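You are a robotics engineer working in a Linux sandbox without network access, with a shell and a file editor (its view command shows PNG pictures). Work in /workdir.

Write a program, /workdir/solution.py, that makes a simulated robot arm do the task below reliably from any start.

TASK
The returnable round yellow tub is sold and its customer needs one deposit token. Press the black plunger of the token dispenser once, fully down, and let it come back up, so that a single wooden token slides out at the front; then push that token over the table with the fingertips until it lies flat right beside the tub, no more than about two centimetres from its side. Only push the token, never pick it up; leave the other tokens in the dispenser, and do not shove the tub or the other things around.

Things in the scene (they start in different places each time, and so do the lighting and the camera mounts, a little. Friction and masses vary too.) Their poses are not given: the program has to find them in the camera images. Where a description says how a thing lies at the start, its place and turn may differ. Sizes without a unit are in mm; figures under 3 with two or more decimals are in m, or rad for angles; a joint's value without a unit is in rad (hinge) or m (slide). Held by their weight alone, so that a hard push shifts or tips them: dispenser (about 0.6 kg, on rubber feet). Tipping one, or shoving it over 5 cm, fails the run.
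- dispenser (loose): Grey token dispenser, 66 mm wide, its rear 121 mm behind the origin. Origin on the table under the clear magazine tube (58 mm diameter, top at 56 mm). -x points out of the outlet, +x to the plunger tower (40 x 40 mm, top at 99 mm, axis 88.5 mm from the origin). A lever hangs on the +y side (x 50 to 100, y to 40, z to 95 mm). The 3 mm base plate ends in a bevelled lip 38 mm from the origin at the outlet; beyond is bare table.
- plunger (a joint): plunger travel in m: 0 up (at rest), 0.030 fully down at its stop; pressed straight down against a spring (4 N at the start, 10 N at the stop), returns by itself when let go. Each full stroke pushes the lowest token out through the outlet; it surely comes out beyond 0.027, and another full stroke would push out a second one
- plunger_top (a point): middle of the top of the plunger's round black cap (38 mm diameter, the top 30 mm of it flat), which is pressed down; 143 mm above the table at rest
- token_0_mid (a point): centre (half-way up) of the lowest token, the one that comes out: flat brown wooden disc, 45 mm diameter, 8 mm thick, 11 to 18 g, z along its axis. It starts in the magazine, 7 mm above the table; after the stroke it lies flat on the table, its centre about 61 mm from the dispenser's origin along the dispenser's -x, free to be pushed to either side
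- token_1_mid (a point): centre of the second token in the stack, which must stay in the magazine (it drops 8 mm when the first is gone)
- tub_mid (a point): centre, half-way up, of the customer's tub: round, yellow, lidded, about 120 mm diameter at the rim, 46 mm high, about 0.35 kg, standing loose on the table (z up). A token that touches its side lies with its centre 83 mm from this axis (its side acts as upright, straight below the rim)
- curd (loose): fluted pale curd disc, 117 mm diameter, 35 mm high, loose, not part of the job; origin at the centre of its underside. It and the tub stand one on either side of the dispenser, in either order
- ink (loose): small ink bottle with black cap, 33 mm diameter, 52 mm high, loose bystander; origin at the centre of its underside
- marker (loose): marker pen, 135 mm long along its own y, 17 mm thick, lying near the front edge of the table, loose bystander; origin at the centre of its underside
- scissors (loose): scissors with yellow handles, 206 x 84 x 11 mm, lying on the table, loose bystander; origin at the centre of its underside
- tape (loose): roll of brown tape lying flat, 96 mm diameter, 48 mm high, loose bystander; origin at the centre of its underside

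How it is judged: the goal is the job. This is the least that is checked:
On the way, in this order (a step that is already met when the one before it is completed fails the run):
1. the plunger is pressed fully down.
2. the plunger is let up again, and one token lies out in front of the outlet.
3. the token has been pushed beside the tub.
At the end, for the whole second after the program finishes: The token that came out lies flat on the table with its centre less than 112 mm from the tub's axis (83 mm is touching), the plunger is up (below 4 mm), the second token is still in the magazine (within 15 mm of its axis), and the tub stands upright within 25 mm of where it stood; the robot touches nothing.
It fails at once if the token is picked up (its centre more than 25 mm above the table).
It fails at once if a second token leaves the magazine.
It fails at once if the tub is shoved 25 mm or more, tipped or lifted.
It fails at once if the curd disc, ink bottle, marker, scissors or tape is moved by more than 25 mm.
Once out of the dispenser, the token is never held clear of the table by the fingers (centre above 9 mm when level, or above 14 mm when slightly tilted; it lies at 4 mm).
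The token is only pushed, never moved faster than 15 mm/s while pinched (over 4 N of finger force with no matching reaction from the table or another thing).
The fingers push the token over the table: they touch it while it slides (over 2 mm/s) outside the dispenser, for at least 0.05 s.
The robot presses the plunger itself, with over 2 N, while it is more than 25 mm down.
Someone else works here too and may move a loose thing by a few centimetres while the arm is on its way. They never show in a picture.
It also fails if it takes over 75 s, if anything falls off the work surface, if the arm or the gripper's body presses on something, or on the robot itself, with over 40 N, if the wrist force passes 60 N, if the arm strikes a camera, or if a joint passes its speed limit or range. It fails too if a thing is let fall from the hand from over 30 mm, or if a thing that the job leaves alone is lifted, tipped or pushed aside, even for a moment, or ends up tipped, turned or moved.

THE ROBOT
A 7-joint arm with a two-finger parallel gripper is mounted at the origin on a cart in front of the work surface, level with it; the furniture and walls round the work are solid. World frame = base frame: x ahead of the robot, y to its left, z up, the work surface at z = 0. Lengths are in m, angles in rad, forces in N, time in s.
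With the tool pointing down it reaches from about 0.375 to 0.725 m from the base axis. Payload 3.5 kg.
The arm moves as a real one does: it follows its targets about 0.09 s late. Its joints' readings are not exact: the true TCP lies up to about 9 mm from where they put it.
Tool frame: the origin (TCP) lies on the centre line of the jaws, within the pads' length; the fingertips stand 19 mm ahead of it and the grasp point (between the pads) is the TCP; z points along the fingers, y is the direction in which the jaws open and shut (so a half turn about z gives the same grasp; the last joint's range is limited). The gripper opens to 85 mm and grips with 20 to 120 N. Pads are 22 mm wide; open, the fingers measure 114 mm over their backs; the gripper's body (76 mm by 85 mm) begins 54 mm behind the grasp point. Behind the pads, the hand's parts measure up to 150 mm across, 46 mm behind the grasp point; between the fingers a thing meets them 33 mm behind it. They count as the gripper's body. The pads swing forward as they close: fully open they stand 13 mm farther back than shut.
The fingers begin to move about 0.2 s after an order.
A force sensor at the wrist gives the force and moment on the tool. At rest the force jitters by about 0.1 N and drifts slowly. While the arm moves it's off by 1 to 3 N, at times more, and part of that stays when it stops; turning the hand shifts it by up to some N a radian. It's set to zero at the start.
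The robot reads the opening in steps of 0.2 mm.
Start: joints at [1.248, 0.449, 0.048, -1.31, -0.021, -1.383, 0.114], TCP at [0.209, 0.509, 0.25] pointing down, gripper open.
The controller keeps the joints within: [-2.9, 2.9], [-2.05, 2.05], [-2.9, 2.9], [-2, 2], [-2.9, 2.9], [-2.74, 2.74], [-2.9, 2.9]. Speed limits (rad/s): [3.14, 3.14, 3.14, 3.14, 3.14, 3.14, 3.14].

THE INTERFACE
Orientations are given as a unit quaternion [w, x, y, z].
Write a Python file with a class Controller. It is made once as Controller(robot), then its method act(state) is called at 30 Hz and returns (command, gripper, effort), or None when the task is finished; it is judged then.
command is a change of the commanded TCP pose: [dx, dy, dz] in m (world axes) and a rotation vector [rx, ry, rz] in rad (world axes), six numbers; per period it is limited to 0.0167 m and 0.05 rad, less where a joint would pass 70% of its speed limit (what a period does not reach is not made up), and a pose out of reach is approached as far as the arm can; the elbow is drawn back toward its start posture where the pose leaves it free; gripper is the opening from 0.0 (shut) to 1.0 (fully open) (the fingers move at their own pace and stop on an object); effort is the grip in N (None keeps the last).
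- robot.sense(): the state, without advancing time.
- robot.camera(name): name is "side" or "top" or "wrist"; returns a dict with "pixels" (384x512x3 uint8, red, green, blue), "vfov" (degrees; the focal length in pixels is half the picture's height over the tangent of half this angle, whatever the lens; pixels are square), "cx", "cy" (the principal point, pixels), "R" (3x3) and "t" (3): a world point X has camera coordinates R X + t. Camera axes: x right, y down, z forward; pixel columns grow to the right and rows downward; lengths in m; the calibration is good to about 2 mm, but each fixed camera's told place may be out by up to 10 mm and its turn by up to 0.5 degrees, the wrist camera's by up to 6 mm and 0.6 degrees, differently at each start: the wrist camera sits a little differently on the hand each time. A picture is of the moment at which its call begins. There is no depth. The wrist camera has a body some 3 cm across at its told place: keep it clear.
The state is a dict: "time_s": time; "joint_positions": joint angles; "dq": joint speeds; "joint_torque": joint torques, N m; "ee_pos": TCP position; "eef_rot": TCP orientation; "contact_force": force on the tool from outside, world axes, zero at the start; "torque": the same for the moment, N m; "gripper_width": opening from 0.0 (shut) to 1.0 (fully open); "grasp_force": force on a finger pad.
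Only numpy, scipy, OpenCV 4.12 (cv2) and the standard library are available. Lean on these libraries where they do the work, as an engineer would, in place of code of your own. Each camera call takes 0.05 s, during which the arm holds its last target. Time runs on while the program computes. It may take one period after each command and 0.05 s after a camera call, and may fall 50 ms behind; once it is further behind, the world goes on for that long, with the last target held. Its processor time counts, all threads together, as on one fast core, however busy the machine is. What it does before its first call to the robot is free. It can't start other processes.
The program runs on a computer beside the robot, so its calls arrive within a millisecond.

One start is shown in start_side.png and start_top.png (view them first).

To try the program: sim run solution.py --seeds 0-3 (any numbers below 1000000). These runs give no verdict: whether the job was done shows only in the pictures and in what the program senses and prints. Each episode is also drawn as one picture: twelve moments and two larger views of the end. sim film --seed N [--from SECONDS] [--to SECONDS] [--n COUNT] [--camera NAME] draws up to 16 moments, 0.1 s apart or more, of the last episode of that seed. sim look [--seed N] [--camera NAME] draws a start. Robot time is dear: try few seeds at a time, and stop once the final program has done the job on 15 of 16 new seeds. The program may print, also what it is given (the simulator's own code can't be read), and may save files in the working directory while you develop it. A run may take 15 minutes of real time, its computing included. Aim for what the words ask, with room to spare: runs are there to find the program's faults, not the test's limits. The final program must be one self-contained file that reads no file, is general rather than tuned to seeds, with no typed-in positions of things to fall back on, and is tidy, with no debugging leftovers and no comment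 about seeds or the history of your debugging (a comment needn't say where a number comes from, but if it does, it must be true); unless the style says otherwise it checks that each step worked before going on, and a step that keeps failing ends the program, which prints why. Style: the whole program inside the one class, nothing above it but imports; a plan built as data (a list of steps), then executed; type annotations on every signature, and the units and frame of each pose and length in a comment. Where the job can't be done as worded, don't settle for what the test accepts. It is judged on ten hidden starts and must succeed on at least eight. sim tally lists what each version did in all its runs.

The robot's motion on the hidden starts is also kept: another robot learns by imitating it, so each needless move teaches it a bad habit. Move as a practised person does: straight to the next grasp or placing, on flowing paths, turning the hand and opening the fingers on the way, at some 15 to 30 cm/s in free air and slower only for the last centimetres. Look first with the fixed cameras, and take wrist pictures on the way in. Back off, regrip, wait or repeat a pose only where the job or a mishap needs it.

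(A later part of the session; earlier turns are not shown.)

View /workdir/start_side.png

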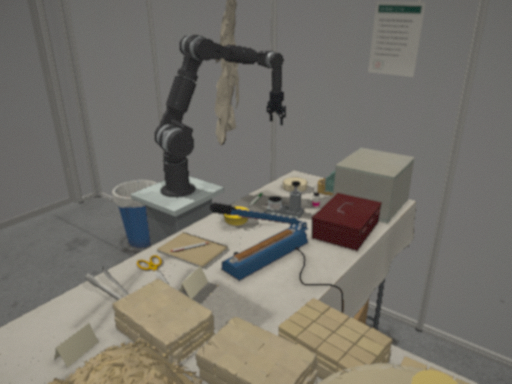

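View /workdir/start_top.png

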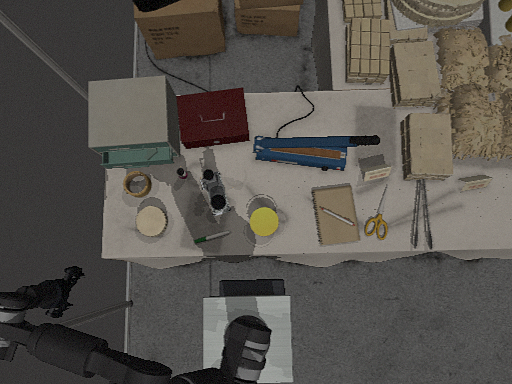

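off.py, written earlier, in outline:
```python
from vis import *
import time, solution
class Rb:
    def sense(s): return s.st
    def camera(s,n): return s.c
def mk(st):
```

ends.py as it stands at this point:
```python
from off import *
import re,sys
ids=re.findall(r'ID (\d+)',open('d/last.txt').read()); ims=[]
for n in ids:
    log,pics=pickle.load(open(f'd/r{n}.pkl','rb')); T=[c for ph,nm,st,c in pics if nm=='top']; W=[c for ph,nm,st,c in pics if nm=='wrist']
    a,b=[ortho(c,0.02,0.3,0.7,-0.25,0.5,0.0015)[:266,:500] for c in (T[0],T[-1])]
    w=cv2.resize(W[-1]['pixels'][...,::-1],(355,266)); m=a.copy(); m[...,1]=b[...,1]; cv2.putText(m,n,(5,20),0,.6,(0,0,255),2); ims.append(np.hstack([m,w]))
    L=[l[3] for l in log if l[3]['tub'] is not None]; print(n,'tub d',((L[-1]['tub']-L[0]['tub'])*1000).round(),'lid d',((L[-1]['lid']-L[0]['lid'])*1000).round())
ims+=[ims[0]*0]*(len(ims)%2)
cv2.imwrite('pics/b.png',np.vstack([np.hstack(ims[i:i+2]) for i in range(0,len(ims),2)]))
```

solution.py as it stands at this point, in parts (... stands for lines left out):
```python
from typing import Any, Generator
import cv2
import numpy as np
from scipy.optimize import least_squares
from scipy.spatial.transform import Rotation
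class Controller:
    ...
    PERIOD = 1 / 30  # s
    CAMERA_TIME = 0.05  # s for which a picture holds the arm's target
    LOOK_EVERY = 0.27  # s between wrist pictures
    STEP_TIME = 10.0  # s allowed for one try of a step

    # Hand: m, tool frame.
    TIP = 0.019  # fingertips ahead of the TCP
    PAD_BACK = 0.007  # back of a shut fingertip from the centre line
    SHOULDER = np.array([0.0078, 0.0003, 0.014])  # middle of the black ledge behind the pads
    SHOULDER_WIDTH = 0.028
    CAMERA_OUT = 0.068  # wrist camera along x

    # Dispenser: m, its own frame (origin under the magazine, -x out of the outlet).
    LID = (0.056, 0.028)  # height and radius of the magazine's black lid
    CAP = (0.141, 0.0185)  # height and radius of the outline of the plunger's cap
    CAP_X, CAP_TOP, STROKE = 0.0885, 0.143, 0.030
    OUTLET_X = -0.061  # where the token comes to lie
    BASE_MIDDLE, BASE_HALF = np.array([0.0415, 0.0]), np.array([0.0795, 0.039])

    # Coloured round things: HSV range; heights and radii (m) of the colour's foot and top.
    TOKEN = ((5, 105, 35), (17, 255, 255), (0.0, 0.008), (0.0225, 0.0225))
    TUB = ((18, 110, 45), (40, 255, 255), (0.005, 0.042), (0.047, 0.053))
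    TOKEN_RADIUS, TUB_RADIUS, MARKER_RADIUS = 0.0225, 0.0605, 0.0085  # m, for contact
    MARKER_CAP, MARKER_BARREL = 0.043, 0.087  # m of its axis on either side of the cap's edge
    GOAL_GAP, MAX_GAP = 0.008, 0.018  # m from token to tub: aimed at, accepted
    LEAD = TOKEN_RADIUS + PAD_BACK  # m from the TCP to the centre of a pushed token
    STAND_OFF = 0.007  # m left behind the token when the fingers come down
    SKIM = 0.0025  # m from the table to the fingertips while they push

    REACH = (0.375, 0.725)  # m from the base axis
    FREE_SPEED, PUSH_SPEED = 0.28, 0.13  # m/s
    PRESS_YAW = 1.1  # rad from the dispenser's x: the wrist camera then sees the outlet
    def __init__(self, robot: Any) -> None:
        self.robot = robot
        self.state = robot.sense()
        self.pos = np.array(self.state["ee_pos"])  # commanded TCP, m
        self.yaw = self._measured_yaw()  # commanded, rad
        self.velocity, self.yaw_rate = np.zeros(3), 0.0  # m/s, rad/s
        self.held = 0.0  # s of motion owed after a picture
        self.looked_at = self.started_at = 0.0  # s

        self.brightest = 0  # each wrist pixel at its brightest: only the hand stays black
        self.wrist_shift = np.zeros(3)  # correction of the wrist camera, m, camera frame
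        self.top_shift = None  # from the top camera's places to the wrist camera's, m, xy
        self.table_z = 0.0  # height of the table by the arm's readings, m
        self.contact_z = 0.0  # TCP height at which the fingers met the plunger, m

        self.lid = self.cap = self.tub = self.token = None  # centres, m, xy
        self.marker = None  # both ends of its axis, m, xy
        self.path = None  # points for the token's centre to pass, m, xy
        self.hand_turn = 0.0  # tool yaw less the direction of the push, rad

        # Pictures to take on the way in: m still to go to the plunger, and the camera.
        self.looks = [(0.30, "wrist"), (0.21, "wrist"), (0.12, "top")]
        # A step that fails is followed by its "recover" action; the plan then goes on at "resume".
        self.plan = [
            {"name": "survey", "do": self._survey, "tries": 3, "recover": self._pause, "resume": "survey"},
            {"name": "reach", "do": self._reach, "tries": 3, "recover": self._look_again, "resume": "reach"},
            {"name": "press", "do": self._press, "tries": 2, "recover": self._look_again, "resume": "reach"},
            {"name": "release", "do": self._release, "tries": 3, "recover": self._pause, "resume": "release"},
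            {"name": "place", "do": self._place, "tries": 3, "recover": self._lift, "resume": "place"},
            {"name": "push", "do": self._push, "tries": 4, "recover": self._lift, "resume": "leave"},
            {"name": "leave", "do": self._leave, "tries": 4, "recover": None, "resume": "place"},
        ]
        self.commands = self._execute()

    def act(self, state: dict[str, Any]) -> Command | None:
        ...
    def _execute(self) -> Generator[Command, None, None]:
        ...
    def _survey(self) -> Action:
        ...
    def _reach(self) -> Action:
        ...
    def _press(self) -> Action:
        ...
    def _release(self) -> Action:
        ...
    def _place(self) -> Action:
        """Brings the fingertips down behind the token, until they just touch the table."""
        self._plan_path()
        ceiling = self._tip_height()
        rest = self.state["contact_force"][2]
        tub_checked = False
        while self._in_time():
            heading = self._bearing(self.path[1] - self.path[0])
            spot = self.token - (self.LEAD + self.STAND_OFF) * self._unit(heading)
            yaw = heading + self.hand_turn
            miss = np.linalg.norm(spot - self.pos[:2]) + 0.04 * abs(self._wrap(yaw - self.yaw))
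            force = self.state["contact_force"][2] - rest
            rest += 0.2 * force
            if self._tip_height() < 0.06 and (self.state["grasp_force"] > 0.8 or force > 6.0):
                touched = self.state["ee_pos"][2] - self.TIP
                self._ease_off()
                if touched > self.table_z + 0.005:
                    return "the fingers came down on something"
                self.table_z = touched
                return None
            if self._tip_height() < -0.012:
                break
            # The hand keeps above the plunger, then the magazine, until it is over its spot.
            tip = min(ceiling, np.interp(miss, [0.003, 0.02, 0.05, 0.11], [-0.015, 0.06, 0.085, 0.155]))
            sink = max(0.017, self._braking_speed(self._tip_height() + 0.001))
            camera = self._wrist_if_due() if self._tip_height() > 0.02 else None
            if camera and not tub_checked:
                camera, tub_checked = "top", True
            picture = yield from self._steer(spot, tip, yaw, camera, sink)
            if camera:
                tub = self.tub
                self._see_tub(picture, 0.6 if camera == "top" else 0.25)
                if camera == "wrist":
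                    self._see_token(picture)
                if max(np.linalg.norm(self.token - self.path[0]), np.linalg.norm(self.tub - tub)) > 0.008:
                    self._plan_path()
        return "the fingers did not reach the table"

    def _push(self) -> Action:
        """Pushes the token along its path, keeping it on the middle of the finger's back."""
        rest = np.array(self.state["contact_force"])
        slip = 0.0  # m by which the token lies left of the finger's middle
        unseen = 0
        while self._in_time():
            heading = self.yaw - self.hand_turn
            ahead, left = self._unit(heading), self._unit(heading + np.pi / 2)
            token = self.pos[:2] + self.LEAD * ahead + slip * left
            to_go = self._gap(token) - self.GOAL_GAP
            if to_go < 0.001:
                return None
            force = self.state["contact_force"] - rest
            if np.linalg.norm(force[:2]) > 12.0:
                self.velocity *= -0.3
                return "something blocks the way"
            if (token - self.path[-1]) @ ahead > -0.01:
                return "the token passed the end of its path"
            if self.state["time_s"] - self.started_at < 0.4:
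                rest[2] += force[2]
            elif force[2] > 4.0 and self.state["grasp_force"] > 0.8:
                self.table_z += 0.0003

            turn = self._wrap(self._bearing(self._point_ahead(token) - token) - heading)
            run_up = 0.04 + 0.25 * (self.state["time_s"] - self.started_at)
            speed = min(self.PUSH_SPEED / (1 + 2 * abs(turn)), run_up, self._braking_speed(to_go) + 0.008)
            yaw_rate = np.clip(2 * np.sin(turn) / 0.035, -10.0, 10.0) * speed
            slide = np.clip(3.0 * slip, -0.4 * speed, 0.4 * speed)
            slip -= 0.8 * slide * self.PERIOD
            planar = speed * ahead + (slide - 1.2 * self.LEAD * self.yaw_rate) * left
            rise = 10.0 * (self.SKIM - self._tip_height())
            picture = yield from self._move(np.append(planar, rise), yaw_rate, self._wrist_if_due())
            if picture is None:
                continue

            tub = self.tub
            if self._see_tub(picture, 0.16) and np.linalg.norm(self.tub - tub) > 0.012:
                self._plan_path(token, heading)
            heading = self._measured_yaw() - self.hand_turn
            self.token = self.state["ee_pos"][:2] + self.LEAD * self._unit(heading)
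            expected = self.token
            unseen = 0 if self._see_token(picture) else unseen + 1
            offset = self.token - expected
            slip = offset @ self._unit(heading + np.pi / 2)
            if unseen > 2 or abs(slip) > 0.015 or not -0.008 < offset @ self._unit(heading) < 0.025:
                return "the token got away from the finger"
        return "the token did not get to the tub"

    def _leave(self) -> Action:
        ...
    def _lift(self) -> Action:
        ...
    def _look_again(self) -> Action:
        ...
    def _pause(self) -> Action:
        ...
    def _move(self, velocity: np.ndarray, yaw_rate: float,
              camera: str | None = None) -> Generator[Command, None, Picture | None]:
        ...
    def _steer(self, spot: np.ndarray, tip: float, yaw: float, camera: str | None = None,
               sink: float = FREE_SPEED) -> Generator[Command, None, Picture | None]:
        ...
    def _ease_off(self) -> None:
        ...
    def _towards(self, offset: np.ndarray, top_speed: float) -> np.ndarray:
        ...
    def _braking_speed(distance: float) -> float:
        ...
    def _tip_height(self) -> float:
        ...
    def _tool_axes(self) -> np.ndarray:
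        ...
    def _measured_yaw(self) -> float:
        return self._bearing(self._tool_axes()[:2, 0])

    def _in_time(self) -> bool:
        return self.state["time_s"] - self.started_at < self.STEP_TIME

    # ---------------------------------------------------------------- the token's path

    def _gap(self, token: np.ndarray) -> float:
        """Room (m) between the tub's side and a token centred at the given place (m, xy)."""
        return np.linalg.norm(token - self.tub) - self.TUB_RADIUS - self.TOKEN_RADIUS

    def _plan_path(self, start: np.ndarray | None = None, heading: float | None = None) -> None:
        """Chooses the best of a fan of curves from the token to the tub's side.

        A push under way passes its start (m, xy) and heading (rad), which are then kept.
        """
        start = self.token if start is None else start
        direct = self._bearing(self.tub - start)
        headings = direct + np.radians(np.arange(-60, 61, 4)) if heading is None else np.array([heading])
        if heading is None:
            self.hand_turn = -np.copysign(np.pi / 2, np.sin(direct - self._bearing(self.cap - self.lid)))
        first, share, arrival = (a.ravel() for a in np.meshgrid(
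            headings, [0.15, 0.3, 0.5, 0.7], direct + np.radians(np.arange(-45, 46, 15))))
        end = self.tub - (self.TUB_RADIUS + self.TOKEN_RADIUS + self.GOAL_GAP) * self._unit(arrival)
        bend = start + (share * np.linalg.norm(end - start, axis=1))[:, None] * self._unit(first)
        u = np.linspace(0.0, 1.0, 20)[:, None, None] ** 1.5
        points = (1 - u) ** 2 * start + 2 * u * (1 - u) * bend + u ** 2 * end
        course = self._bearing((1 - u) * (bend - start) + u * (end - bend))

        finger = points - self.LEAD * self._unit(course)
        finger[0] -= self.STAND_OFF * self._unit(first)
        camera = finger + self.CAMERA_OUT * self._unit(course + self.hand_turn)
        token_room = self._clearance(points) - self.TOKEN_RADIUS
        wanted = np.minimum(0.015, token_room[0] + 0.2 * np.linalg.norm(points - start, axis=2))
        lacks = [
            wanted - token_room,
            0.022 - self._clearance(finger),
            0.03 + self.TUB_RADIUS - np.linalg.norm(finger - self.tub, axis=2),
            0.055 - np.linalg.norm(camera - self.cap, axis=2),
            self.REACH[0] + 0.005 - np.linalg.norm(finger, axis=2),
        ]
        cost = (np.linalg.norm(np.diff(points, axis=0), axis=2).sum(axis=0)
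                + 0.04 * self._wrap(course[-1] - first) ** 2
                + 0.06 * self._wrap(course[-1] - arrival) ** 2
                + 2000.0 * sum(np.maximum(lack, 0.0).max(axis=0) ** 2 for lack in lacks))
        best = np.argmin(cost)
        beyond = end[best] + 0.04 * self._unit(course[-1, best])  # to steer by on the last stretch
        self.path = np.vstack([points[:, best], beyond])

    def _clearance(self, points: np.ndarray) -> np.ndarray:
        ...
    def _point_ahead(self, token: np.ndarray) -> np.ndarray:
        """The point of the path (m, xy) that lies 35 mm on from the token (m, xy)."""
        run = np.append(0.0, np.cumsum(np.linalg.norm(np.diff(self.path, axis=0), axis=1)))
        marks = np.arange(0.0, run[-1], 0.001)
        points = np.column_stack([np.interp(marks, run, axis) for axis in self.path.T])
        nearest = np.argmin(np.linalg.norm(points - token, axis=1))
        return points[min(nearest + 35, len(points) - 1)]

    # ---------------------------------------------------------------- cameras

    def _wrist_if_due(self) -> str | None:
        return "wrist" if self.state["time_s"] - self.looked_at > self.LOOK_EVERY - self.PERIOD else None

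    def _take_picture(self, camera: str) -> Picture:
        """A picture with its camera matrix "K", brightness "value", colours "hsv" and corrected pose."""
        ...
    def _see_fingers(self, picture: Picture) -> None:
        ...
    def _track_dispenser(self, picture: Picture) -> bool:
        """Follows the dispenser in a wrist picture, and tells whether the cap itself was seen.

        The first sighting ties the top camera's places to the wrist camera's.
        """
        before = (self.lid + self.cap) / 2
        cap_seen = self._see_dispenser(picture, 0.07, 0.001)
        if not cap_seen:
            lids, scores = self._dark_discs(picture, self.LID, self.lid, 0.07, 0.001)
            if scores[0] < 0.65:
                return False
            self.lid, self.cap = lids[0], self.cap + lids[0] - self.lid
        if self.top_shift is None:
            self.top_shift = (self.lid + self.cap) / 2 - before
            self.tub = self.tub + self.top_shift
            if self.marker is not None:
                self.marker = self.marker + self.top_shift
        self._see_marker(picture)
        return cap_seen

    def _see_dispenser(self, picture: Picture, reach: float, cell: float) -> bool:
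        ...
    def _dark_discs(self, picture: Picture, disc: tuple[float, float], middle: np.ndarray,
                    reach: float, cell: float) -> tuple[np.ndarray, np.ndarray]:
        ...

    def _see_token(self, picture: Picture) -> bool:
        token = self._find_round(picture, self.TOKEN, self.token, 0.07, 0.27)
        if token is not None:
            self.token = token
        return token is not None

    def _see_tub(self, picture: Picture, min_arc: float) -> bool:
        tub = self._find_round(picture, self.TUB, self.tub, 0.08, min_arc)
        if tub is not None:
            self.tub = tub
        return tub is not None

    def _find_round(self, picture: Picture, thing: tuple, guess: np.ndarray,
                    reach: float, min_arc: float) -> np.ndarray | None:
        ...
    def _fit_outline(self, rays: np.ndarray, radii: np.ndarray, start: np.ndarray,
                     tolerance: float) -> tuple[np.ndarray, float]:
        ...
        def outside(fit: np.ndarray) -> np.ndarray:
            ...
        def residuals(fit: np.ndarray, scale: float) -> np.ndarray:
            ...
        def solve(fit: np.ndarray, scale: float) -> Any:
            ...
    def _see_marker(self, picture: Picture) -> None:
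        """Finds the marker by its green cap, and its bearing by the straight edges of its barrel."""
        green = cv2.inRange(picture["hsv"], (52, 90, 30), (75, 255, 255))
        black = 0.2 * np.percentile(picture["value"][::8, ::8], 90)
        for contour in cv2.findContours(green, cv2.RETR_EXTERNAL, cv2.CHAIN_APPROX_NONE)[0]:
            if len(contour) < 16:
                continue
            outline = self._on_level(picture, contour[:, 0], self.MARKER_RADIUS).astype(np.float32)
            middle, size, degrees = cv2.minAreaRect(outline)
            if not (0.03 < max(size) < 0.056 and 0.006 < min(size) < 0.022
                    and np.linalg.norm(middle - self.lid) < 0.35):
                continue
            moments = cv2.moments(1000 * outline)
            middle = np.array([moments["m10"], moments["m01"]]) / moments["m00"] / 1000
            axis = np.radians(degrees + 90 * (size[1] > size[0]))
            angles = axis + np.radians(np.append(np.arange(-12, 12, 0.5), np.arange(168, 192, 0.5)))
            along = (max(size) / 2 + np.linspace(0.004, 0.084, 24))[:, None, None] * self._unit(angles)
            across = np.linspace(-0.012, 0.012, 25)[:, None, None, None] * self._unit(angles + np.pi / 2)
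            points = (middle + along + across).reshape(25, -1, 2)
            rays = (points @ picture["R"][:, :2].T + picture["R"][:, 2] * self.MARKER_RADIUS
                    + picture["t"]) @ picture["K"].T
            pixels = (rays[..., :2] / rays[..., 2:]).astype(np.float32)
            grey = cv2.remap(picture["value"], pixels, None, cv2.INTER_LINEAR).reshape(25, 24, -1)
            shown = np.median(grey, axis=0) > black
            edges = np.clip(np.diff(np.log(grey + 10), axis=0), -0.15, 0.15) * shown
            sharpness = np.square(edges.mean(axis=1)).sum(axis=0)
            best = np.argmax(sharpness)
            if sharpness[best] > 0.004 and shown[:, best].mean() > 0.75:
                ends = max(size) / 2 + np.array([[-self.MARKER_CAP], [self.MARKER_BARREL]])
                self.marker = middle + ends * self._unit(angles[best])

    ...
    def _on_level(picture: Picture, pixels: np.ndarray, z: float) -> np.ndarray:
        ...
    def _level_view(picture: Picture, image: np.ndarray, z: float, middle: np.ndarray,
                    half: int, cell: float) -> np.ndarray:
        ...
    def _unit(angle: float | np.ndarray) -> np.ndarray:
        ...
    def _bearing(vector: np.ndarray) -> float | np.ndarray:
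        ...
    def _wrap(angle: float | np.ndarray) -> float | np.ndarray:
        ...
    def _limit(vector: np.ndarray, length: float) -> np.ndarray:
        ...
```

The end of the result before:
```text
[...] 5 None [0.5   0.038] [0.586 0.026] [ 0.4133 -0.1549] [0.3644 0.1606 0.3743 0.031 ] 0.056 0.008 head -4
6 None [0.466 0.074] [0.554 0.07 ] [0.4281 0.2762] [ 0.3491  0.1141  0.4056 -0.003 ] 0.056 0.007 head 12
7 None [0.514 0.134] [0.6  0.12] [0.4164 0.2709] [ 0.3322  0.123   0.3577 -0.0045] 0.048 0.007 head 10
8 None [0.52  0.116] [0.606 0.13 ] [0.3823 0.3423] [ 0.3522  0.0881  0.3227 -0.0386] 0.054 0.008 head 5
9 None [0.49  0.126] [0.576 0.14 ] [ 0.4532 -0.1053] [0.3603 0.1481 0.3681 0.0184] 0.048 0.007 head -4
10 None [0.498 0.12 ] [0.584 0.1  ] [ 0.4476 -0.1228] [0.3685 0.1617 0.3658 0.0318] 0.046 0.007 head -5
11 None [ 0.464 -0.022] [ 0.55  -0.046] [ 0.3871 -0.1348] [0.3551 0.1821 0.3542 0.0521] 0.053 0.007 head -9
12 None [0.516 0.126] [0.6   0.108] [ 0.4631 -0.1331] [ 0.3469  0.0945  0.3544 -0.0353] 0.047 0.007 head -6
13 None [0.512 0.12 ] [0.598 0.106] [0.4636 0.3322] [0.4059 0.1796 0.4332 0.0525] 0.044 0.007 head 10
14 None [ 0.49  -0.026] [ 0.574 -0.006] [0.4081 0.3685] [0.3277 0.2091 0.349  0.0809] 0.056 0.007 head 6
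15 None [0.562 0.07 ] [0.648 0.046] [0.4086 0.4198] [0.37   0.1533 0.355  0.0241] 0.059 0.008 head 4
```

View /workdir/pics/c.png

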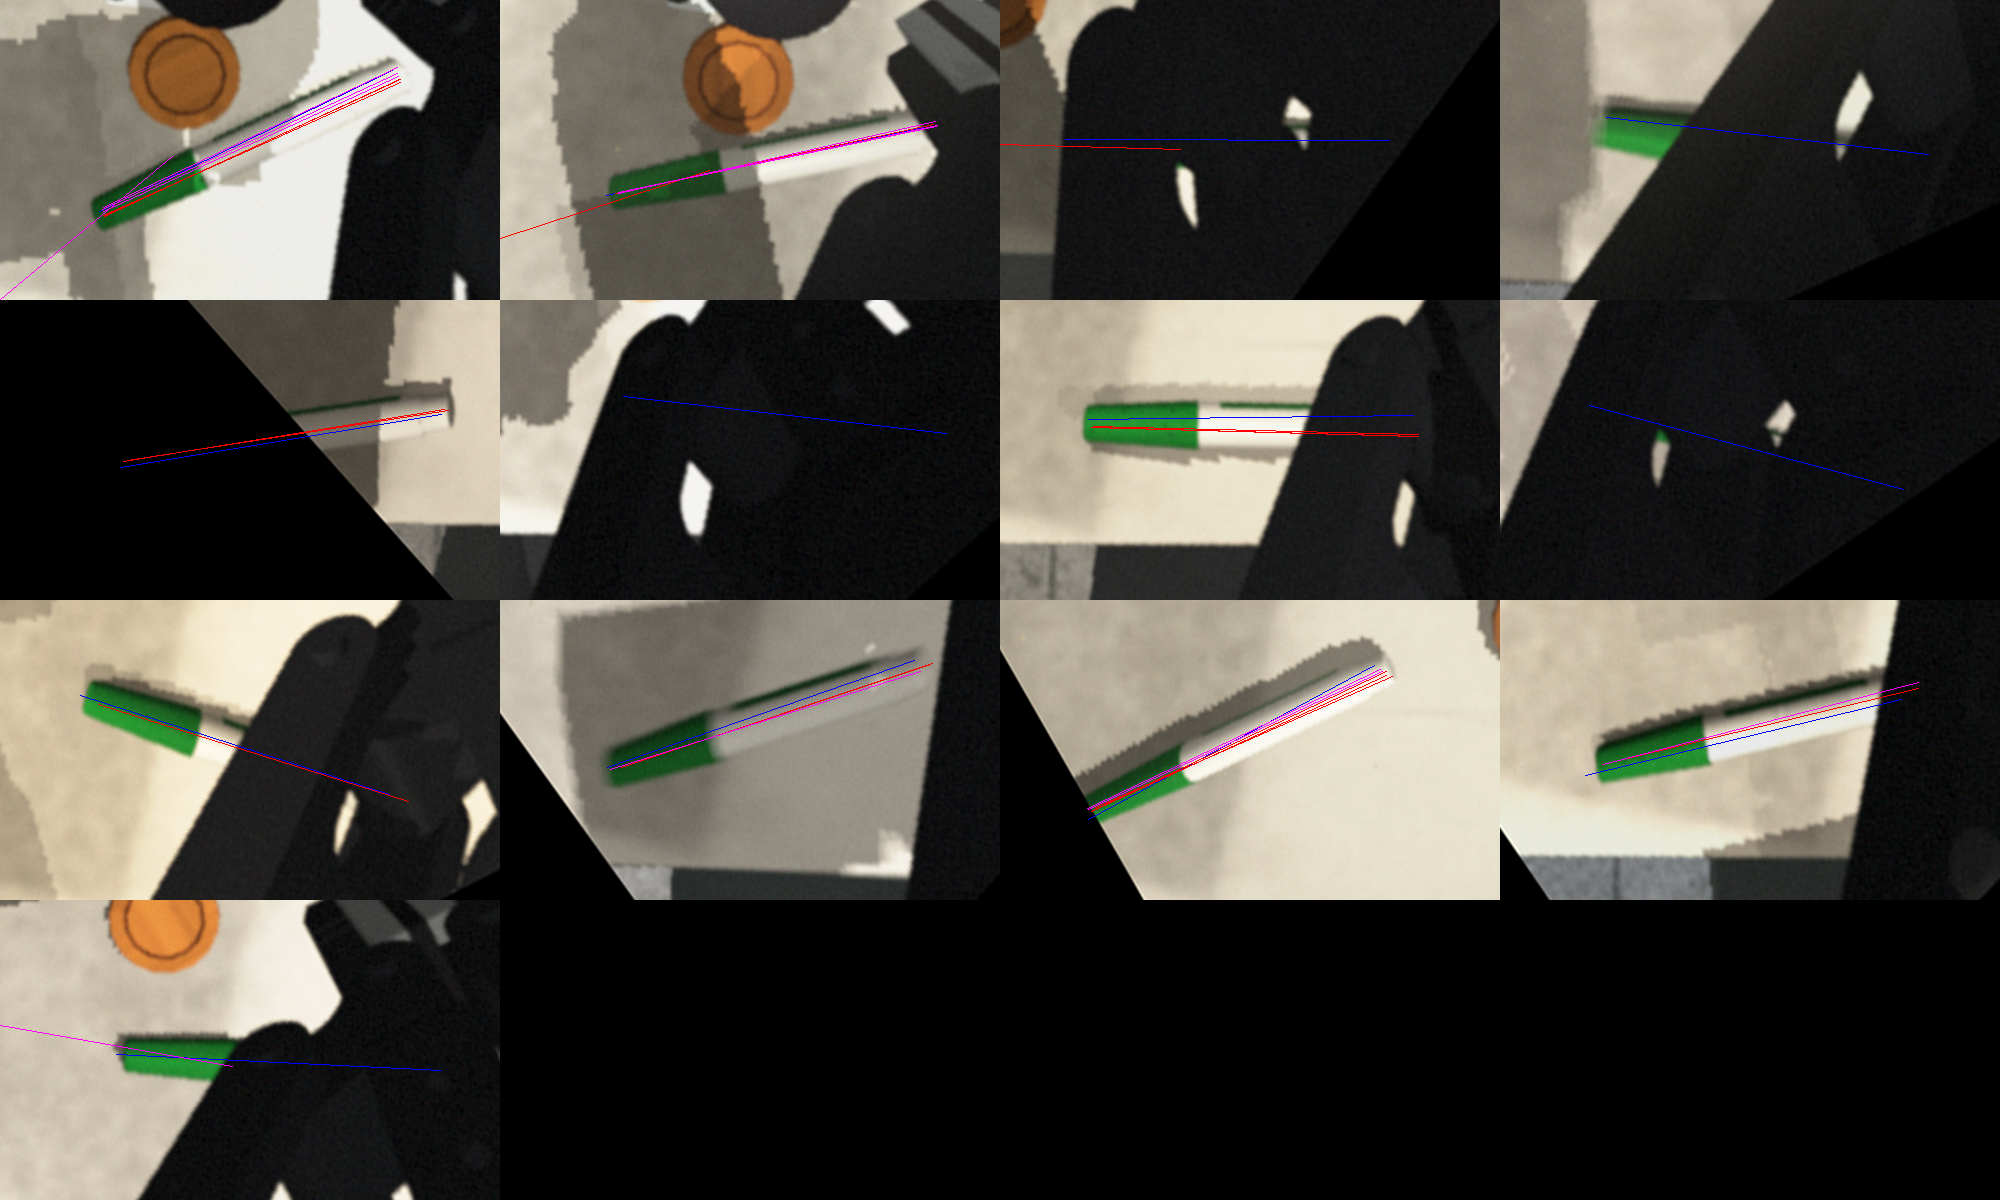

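```bash
cd /workdir; python3 - <<'E'
s=open('solution.py').read()
def rep(a,b):
    global s
    assert s.count(a)==1,a
    s=s.replace(a,b)
def block(a,b,new):
    global s
    i=s.index(a); j=s.index(b,i); s=s[:i]+new+s[j:]
rep("0.043, 0.087 ","0.041, 0.084 ")
rep('''            along = (max(size)''','''            if self.marker is not None:
                angles = angles[self._unit(angles) @ (self.marker[1] - self.marker[0]) > -0.03]
            along = (max(size)''')
rep('''    BASE_MIDDLE, BASE_HALF = np.array([0.0415, 0.0]), np.array([0.0795, 0.039])
''','''    BASE_MIDDLE, BASE_HALF = np.array([0.0415, 0.0]), np.array([0.0795, 0.038])  # with its feet
    BASE_CORNER = 0.005  # radius
''')
rep('''    SHOULDER = np''','''    FINGER_RADIUS = 0.013  # of the shut fingertips, seen from above
    SHOULDER = np''')
rep('''        self.path = None  # points for the token's centre to pass, m, xy
''','''        self.path = self.course = None  # the token's way, mm by mm: points (m, xy) and headings (rad)
''')
block('''    def _plan_path''','''    # ---------------------------------------------------------------- cameras''','''    def _plan_path(self, start: np.ndarray, heading: float | None = None) -> bool:
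        """Finds a short, smooth, clear way for the token from a start (m, xy) to the tub's side.

        A push under way passes its heading (rad), which is kept. Tells whether the way is free.
        """
        direct = self._bearing(self.tub - start)
        if heading is None:
            self.hand_turn = -np.copysign(np.pi / 2, np.sin(direct - self._bearing(self.cap - self.lid)))
        share = np.linspace(0.0, 1.0, 21) ** 1.4

        def trace(ways: np.ndarray) -> np.ndarray:
            # A way is its heading (rad) at each share of its length, then that length (m).
            strides = np.diff(share)[:, None] * self._unit((ways[:, :-2] + ways[:, 1:-1]) / 2)
            return start + ways[:, -1, None, None] * np.insert(strides, 0, 0.0, axis=1).cumsum(axis=1)

        def faults(ways: np.ndarray) -> np.ndarray:
            course, length, token = ways[:, :-1], np.maximum(ways[:, -1:], 0.001), trace(ways)
            finger = token - (self.LEAD + self.STAND_OFF * (share == 0))[:, None] * self._unit(course)
            camera = finger + self.CAMERA_OUT * self._unit(course + self.hand_turn)
            base_room = self._from_base(token) - self.TOKEN_RADIUS
            weight = np.sqrt(length * np.gradient(share) / 0.01 + 2.0 * (share == 0))
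            lacks = [  # room that is lacking, each over the lack that can be borne
                (np.minimum(0.01, base_room[:, :1] + 0.1 * length * share) - base_room) / 0.002,
                (0.014 + self.TOKEN_RADIUS - self._from_marker(token)) / 0.003,
                (0.007 + self.FINGER_RADIUS - self._from_base(finger)) / 0.002,
                (0.008 + self.FINGER_RADIUS - self._from_marker(finger)) / 0.002,
                (0.04 + self.TUB_RADIUS - np.linalg.norm(finger - self.tub, axis=2)) / 0.004,
                (0.055 - np.linalg.norm(camera - self.cap, axis=2)) / 0.004,
                (self.REACH[0] + 0.005 - np.linalg.norm(finger, axis=2)) / 0.003,
            ]
            to_tub = self.tub - token[:, -1:]
            return np.hstack([
                (self._gap(token[:, -1:]) - self.GOAL_GAP) / 0.001,
                2.8 * self._wrap(course[:, -1:] - self._bearing(to_tub)),
                np.diff(course, axis=1) / np.sqrt(length * np.diff(share)),
                np.sqrt(50.0 * length),
                0.0 * length if heading is None else 50.0 * self._wrap(course[:, :1] - heading),
                *(weight * np.maximum(lack, 0.0) for lack in lacks)])

        def slopes(way: np.ndarray) -> np.ndarray:
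            nudged = faults(way + 1e-5 * np.eye(len(way) + 1, len(way)))
            return (nudged[:-1] - nudged[-1]).T / 1e-5

        fits = [least_squares(lambda way: faults(way[None])[0],
                              np.append(direct + bow * (1 - 2 * share), max(self._gap(start), 0.01)),
                              slopes, method="lm", ftol=1e-3, max_nfev=15) for bow in (0.5, -0.5)]
        way = min(fits, key=lambda fit: fit.cost).x
        # The way runs on straight for 25 mm past its goal, in case the tub is farther than thought.
        self.course = np.interp(np.arange(0.0, max(way[-1], 0.0) + 0.025, 0.001), way[-1] * share, way[:-1])
        self.path = start + 0.001 * (self._unit(self.course).cumsum(axis=0) - self._unit(self.course[0]))
        return self._from_marker(self.path[:-25]).min(initial=1.0) > self.TOKEN_RADIUS - 0.008

    def _from_base(self, points: np.ndarray) -> np.ndarray:
        """Distance (m) of points (m, xy) from the dispenser's base; negative inside it."""
        yaw = self._bearing(self.cap - self.lid)
        local = (points - self.lid) @ self._unit(np.array([yaw, yaw + np.pi / 2])).T
        beyond = np.abs(local - self.BASE_MIDDLE) - self.BASE_HALF + self.BASE_CORNER
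        inside = np.minimum(beyond.max(axis=-1), 0.0)
        return np.linalg.norm(np.maximum(beyond, 0.0), axis=-1) + inside - self.BASE_CORNER

    def _from_marker(self, points: np.ndarray) -> np.ndarray:
        """Distance (m) of points (m, xy) from the marker; large if none was seen."""
        if self.marker is None:
            return np.ones(points.shape[:-1])
        axis, offset = self.marker[1] - self.marker[0], points - self.marker[0]
        share = np.clip(offset @ axis / (axis @ axis), 0.0, 1.0)[..., None]
        return np.linalg.norm(offset - share * axis, axis=-1) - self.MARKER_RADIUS

''')
rep('''    def _gap(self, token: np.ndarray) -> float:''','''    def _gap(self, token: np.ndarray) -> float | np.ndarray:''')
rep("np.linalg.norm(token - self.tub) - self.TUB","np.linalg.norm(token - self.tub, axis=-1) - self.TUB")
rep('''        self._plan_path()
        ceiling''','''        way_free = self._plan_path(self.token)
        ceiling''')
rep('''            heading = self._bearing(self.path[1] - self.path[0])
            spot = self.token - (self.LEAD + self.STAND_OFF) * self._unit(heading)
            yaw = heading + self.hand_turn
''','''            if not way_free and self._tip_height() < 0.08:
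                return "the marker bars the token's way"
            spot = self.token - (self.LEAD + self.STAND_OFF) * self._unit(self.course[0])
            yaw = self.course[0] + self.hand_turn
''')
block('''            if camera:
                tub = self.tub''','''        return "the fingers did not reach the table"''','''            if camera:
                self._see_tub(picture, 0.6 if camera == "top" else 0.25)
                if camera == "wrist":
                    self._follow_token(picture)
                self._see_marker(picture)
                way_free = self._plan_path(self.token)
''')
rep('''    def _see_tub(''','''    def _follow_token(self, picture: Picture) -> None:
        """Updates the token. A small change is the hand's own error, so its neighbours go with it."""
        before = self.token
        if self._see_token(picture) and np.linalg.norm(self.token - before) < 0.006:
            drift = self.token - before
            self.lid, self.cap = self.lid + drift, self.cap + drift
            if self.marker is not None:
                self.marker = self.marker + drift

    def _see_tub(''')
rep('''            if (token - self.path[-1]) @ ahead > -0.01:
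''','''            near = np.argmin(np.linalg.norm(self.path - token, axis=1))
            if near + 10 >= len(self.path):
''')
block('''            turn = self._wrap(self._bearing(self._point_ahead''','''            slide =''','''            bend = ((self.course[near + 10] - self.course[near]) / 0.01  # rad/m
                    + 50.0 * np.sin(self.course[near] - heading) + 900.0 * (self.path[near] - token) @ left)
            run_up = 0.04 + 0.25 * (self.state["time_s"] - self.started_at)
            speed = min(self.PUSH_SPEED / np.hypot(1.0, bend / 7.0), run_up, self._braking_speed(to_go) + 0.008)
            yaw_rate = bend * speed
''')
rep('''            if self._see_tub(picture, 0.16) and np.linalg.norm(self.tub - tub) > 0.012:
                self._plan_path(token, heading)
''','''            if self._see_tub(picture, 0.16) and np.linalg.norm(self.tub - tub) > 0.012:
                self._plan_path(token, heading)
''')
open('solution.py','w').write(s)
E
cat > plan.py <<'E'
from off import *
import glob
items=[(d['st'],d['top']) for d in load().values()]
for f in sorted(glob.glob('d/r*.pkl')):
    log,pics=pickle.load(open(f,'rb')); items.append((pics[0][2],pics[0][3]))
ims=[]
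for s,(st,c) in enumerate(items[:24]):
    C,r=mk(st); r.c=c; run(C._survey())
    C.token=C.lid-.061*C._unit(C._bearing(C.cap-C.lid)); t=time.process_time(); ok=C._plan_path(C.token); t=time.process_time()-t
    P=C.path[:-25]; F=P-C.LEAD*C._unit(C.course[:-25]); F[0]-=.007*C._unit(C.course[0])
    print(s,ok,'%.3f'%t,'head %.0f turn %.0f maxk %.1f'%(np.degrees(C._wrap(C.course[0]+C.hand_turn-C._bearing(C.cap-C.lid))),np.degrees(np.abs(np.diff(C.course)).sum()),np.abs(np.diff(C.course)).max()*1000),'mk %.1f fmk %.1f base %.1f fbase %.1f gap %.1f'%(1000*C._from_marker(P).min()-22.5,1000*C._from_marker(F).min()-13,1000*C._from_base(P).min()-22.5,1000*C._from_base(F).min()-13,1000*C._gap(P[-1])))
    o=ortho(c,0.008,0.32,0.58,-0.22,0.46,0.001); px=lambda p:(int((0.46-p[1])*1000),int((0.58-p[0])*1000))
    if C.marker is not None: cv2.line(o,px(C.marker[0]),px(C.marker[1]),(0,0,255))
    for p in P[::12]: cv2.circle(o,px(p),22,(0,100,255))
    cv2.circle(o,px(C.tub),60,(255,0,0)); cv2.circle(o,px(F[0]),13,(255,0,255)); ims.append(o[:259,:679])
cv2.imwrite('pics/b.png',np.vstack([np.hstack(ims[i:i+3]) for i in range(0,24,3)]))
E
python3 plan.py
```

View /workdir/pics/b.png

```text
0 True 0.015 head 5 turn 12 maxk 1.7 mk 22.0 fmk 19.9 base 0.5 fbase 6.9 gap 8.8
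1 True 0.008 head 5 turn 21 maxk 3.8 mk 47.1 fmk 55.4 base 0.5 fbase 6.9 gap 8.7
2 True 0.008 head 5 turn 4 maxk 1.2 mk 50.4 fmk 53.3 base 0.5 fbase 6.9 gap 8.2
3 True 0.013 head -5 turn 36 maxk 4.8 mk 27.9 fmk 35.5 base 0.5 fbase 6.9 gap 8.3
4 True 0.011 head -5 turn 15 maxk 2.8 mk 20.1 fmk 28.6 base 0.5 fbase 6.9 gap 8.0
5 True 0.008 head -5 turn 6 maxk 1.4 mk 29.9 fmk 38.9 base 0.5 fbase 6.9 gap 8.6
6 True 0.008 head 12 turn 16 maxk 9.7 mk 3.1 fmk 2.6 base 0.5 fbase 2.4 gap 8.4
7 True 0.007 head 5 turn 9 maxk 4.3 mk 92.3 fmk 92.3 base 0.5 fbase 6.8 gap 8.8
8 True 0.010 head 5 turn 4 maxk 1.0 mk 78.6 fmk 88.4 base 0.5 fbase 6.9 gap 8.6
9 True 0.008 head -5 turn 3 maxk 0.9 mk 36.4 fmk 45.6 base 0.5 fbase 6.9 gap 8.8
10 True 0.012 head -5 turn 26 maxk 4.1 mk 22.1 fmk 30.6 base 0.5 fbase 6.9 gap 8.7
11 True 0.008 head -5 turn 3 maxk 2.3 mk 48.3 fmk 47.8 base 0.5 fbase 6.9 gap 8.8
12 True 0.009 head -5 turn 24 maxk 3.8 mk 54.2 fmk 63.1 base 0.5 fbase 6.9 gap 8.9
13 True 0.009 head 9 turn 7 maxk 10.6 mk 3.4 fmk 4.9 base 0.5 fbase 4.6 gap 8.8
14 True 0.014 head 5 turn 23 maxk 2.5 mk 21.7 fmk 30.7 base 0.5 fbase 6.9 gap 9.0
15 True 0.013 head 5 turn 34 maxk 4.4 mk 105.1 fmk 115.7 base 0.5 fbase 6.8 gap 8.3
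16 True 0.012 head -5 turn 1 maxk 0.9 mk 29.1 fmk 38.7 base 0.5 fbase 7.0 gap 8.9
17 True 0.009 head -5 turn 2 maxk 1.1 mk 44.8 fmk 55.8 base 0.5 fbase 6.9 gap 8.5
18 True 0.008 head -5 turn 9 maxk 1.3 mk 45.1 fmk 54.1 base 0.5 fbase 6.9 gap 8.1
19 True 0.012 head 5 turn 19 maxk 2.9 mk 55.2 fmk 65.6 base 0.5 fbase 6.9 gap 8.8
20 True 0.011 head 5 turn 7 maxk 1.0 mk 88.9 fmk 98.3 base 0.5 fbase 6.9 gap 8.3
21 True 0.014 head 5 turn 97 maxk 19.0 mk 1.7 fmk 12.4 base -2.2 fbase 6.4 gap 8.5
22 True 0.009 head -5 turn 21 maxk 4.2 mk 92.2 fmk 103.2 base 0.5 fbase 6.8 gap 8.3
23 True 0.009 head 5 turn 14 maxk 3.7 mk 23.7 fmk 29.3 base 0.5 fbase 6.8 gap 8.7
```

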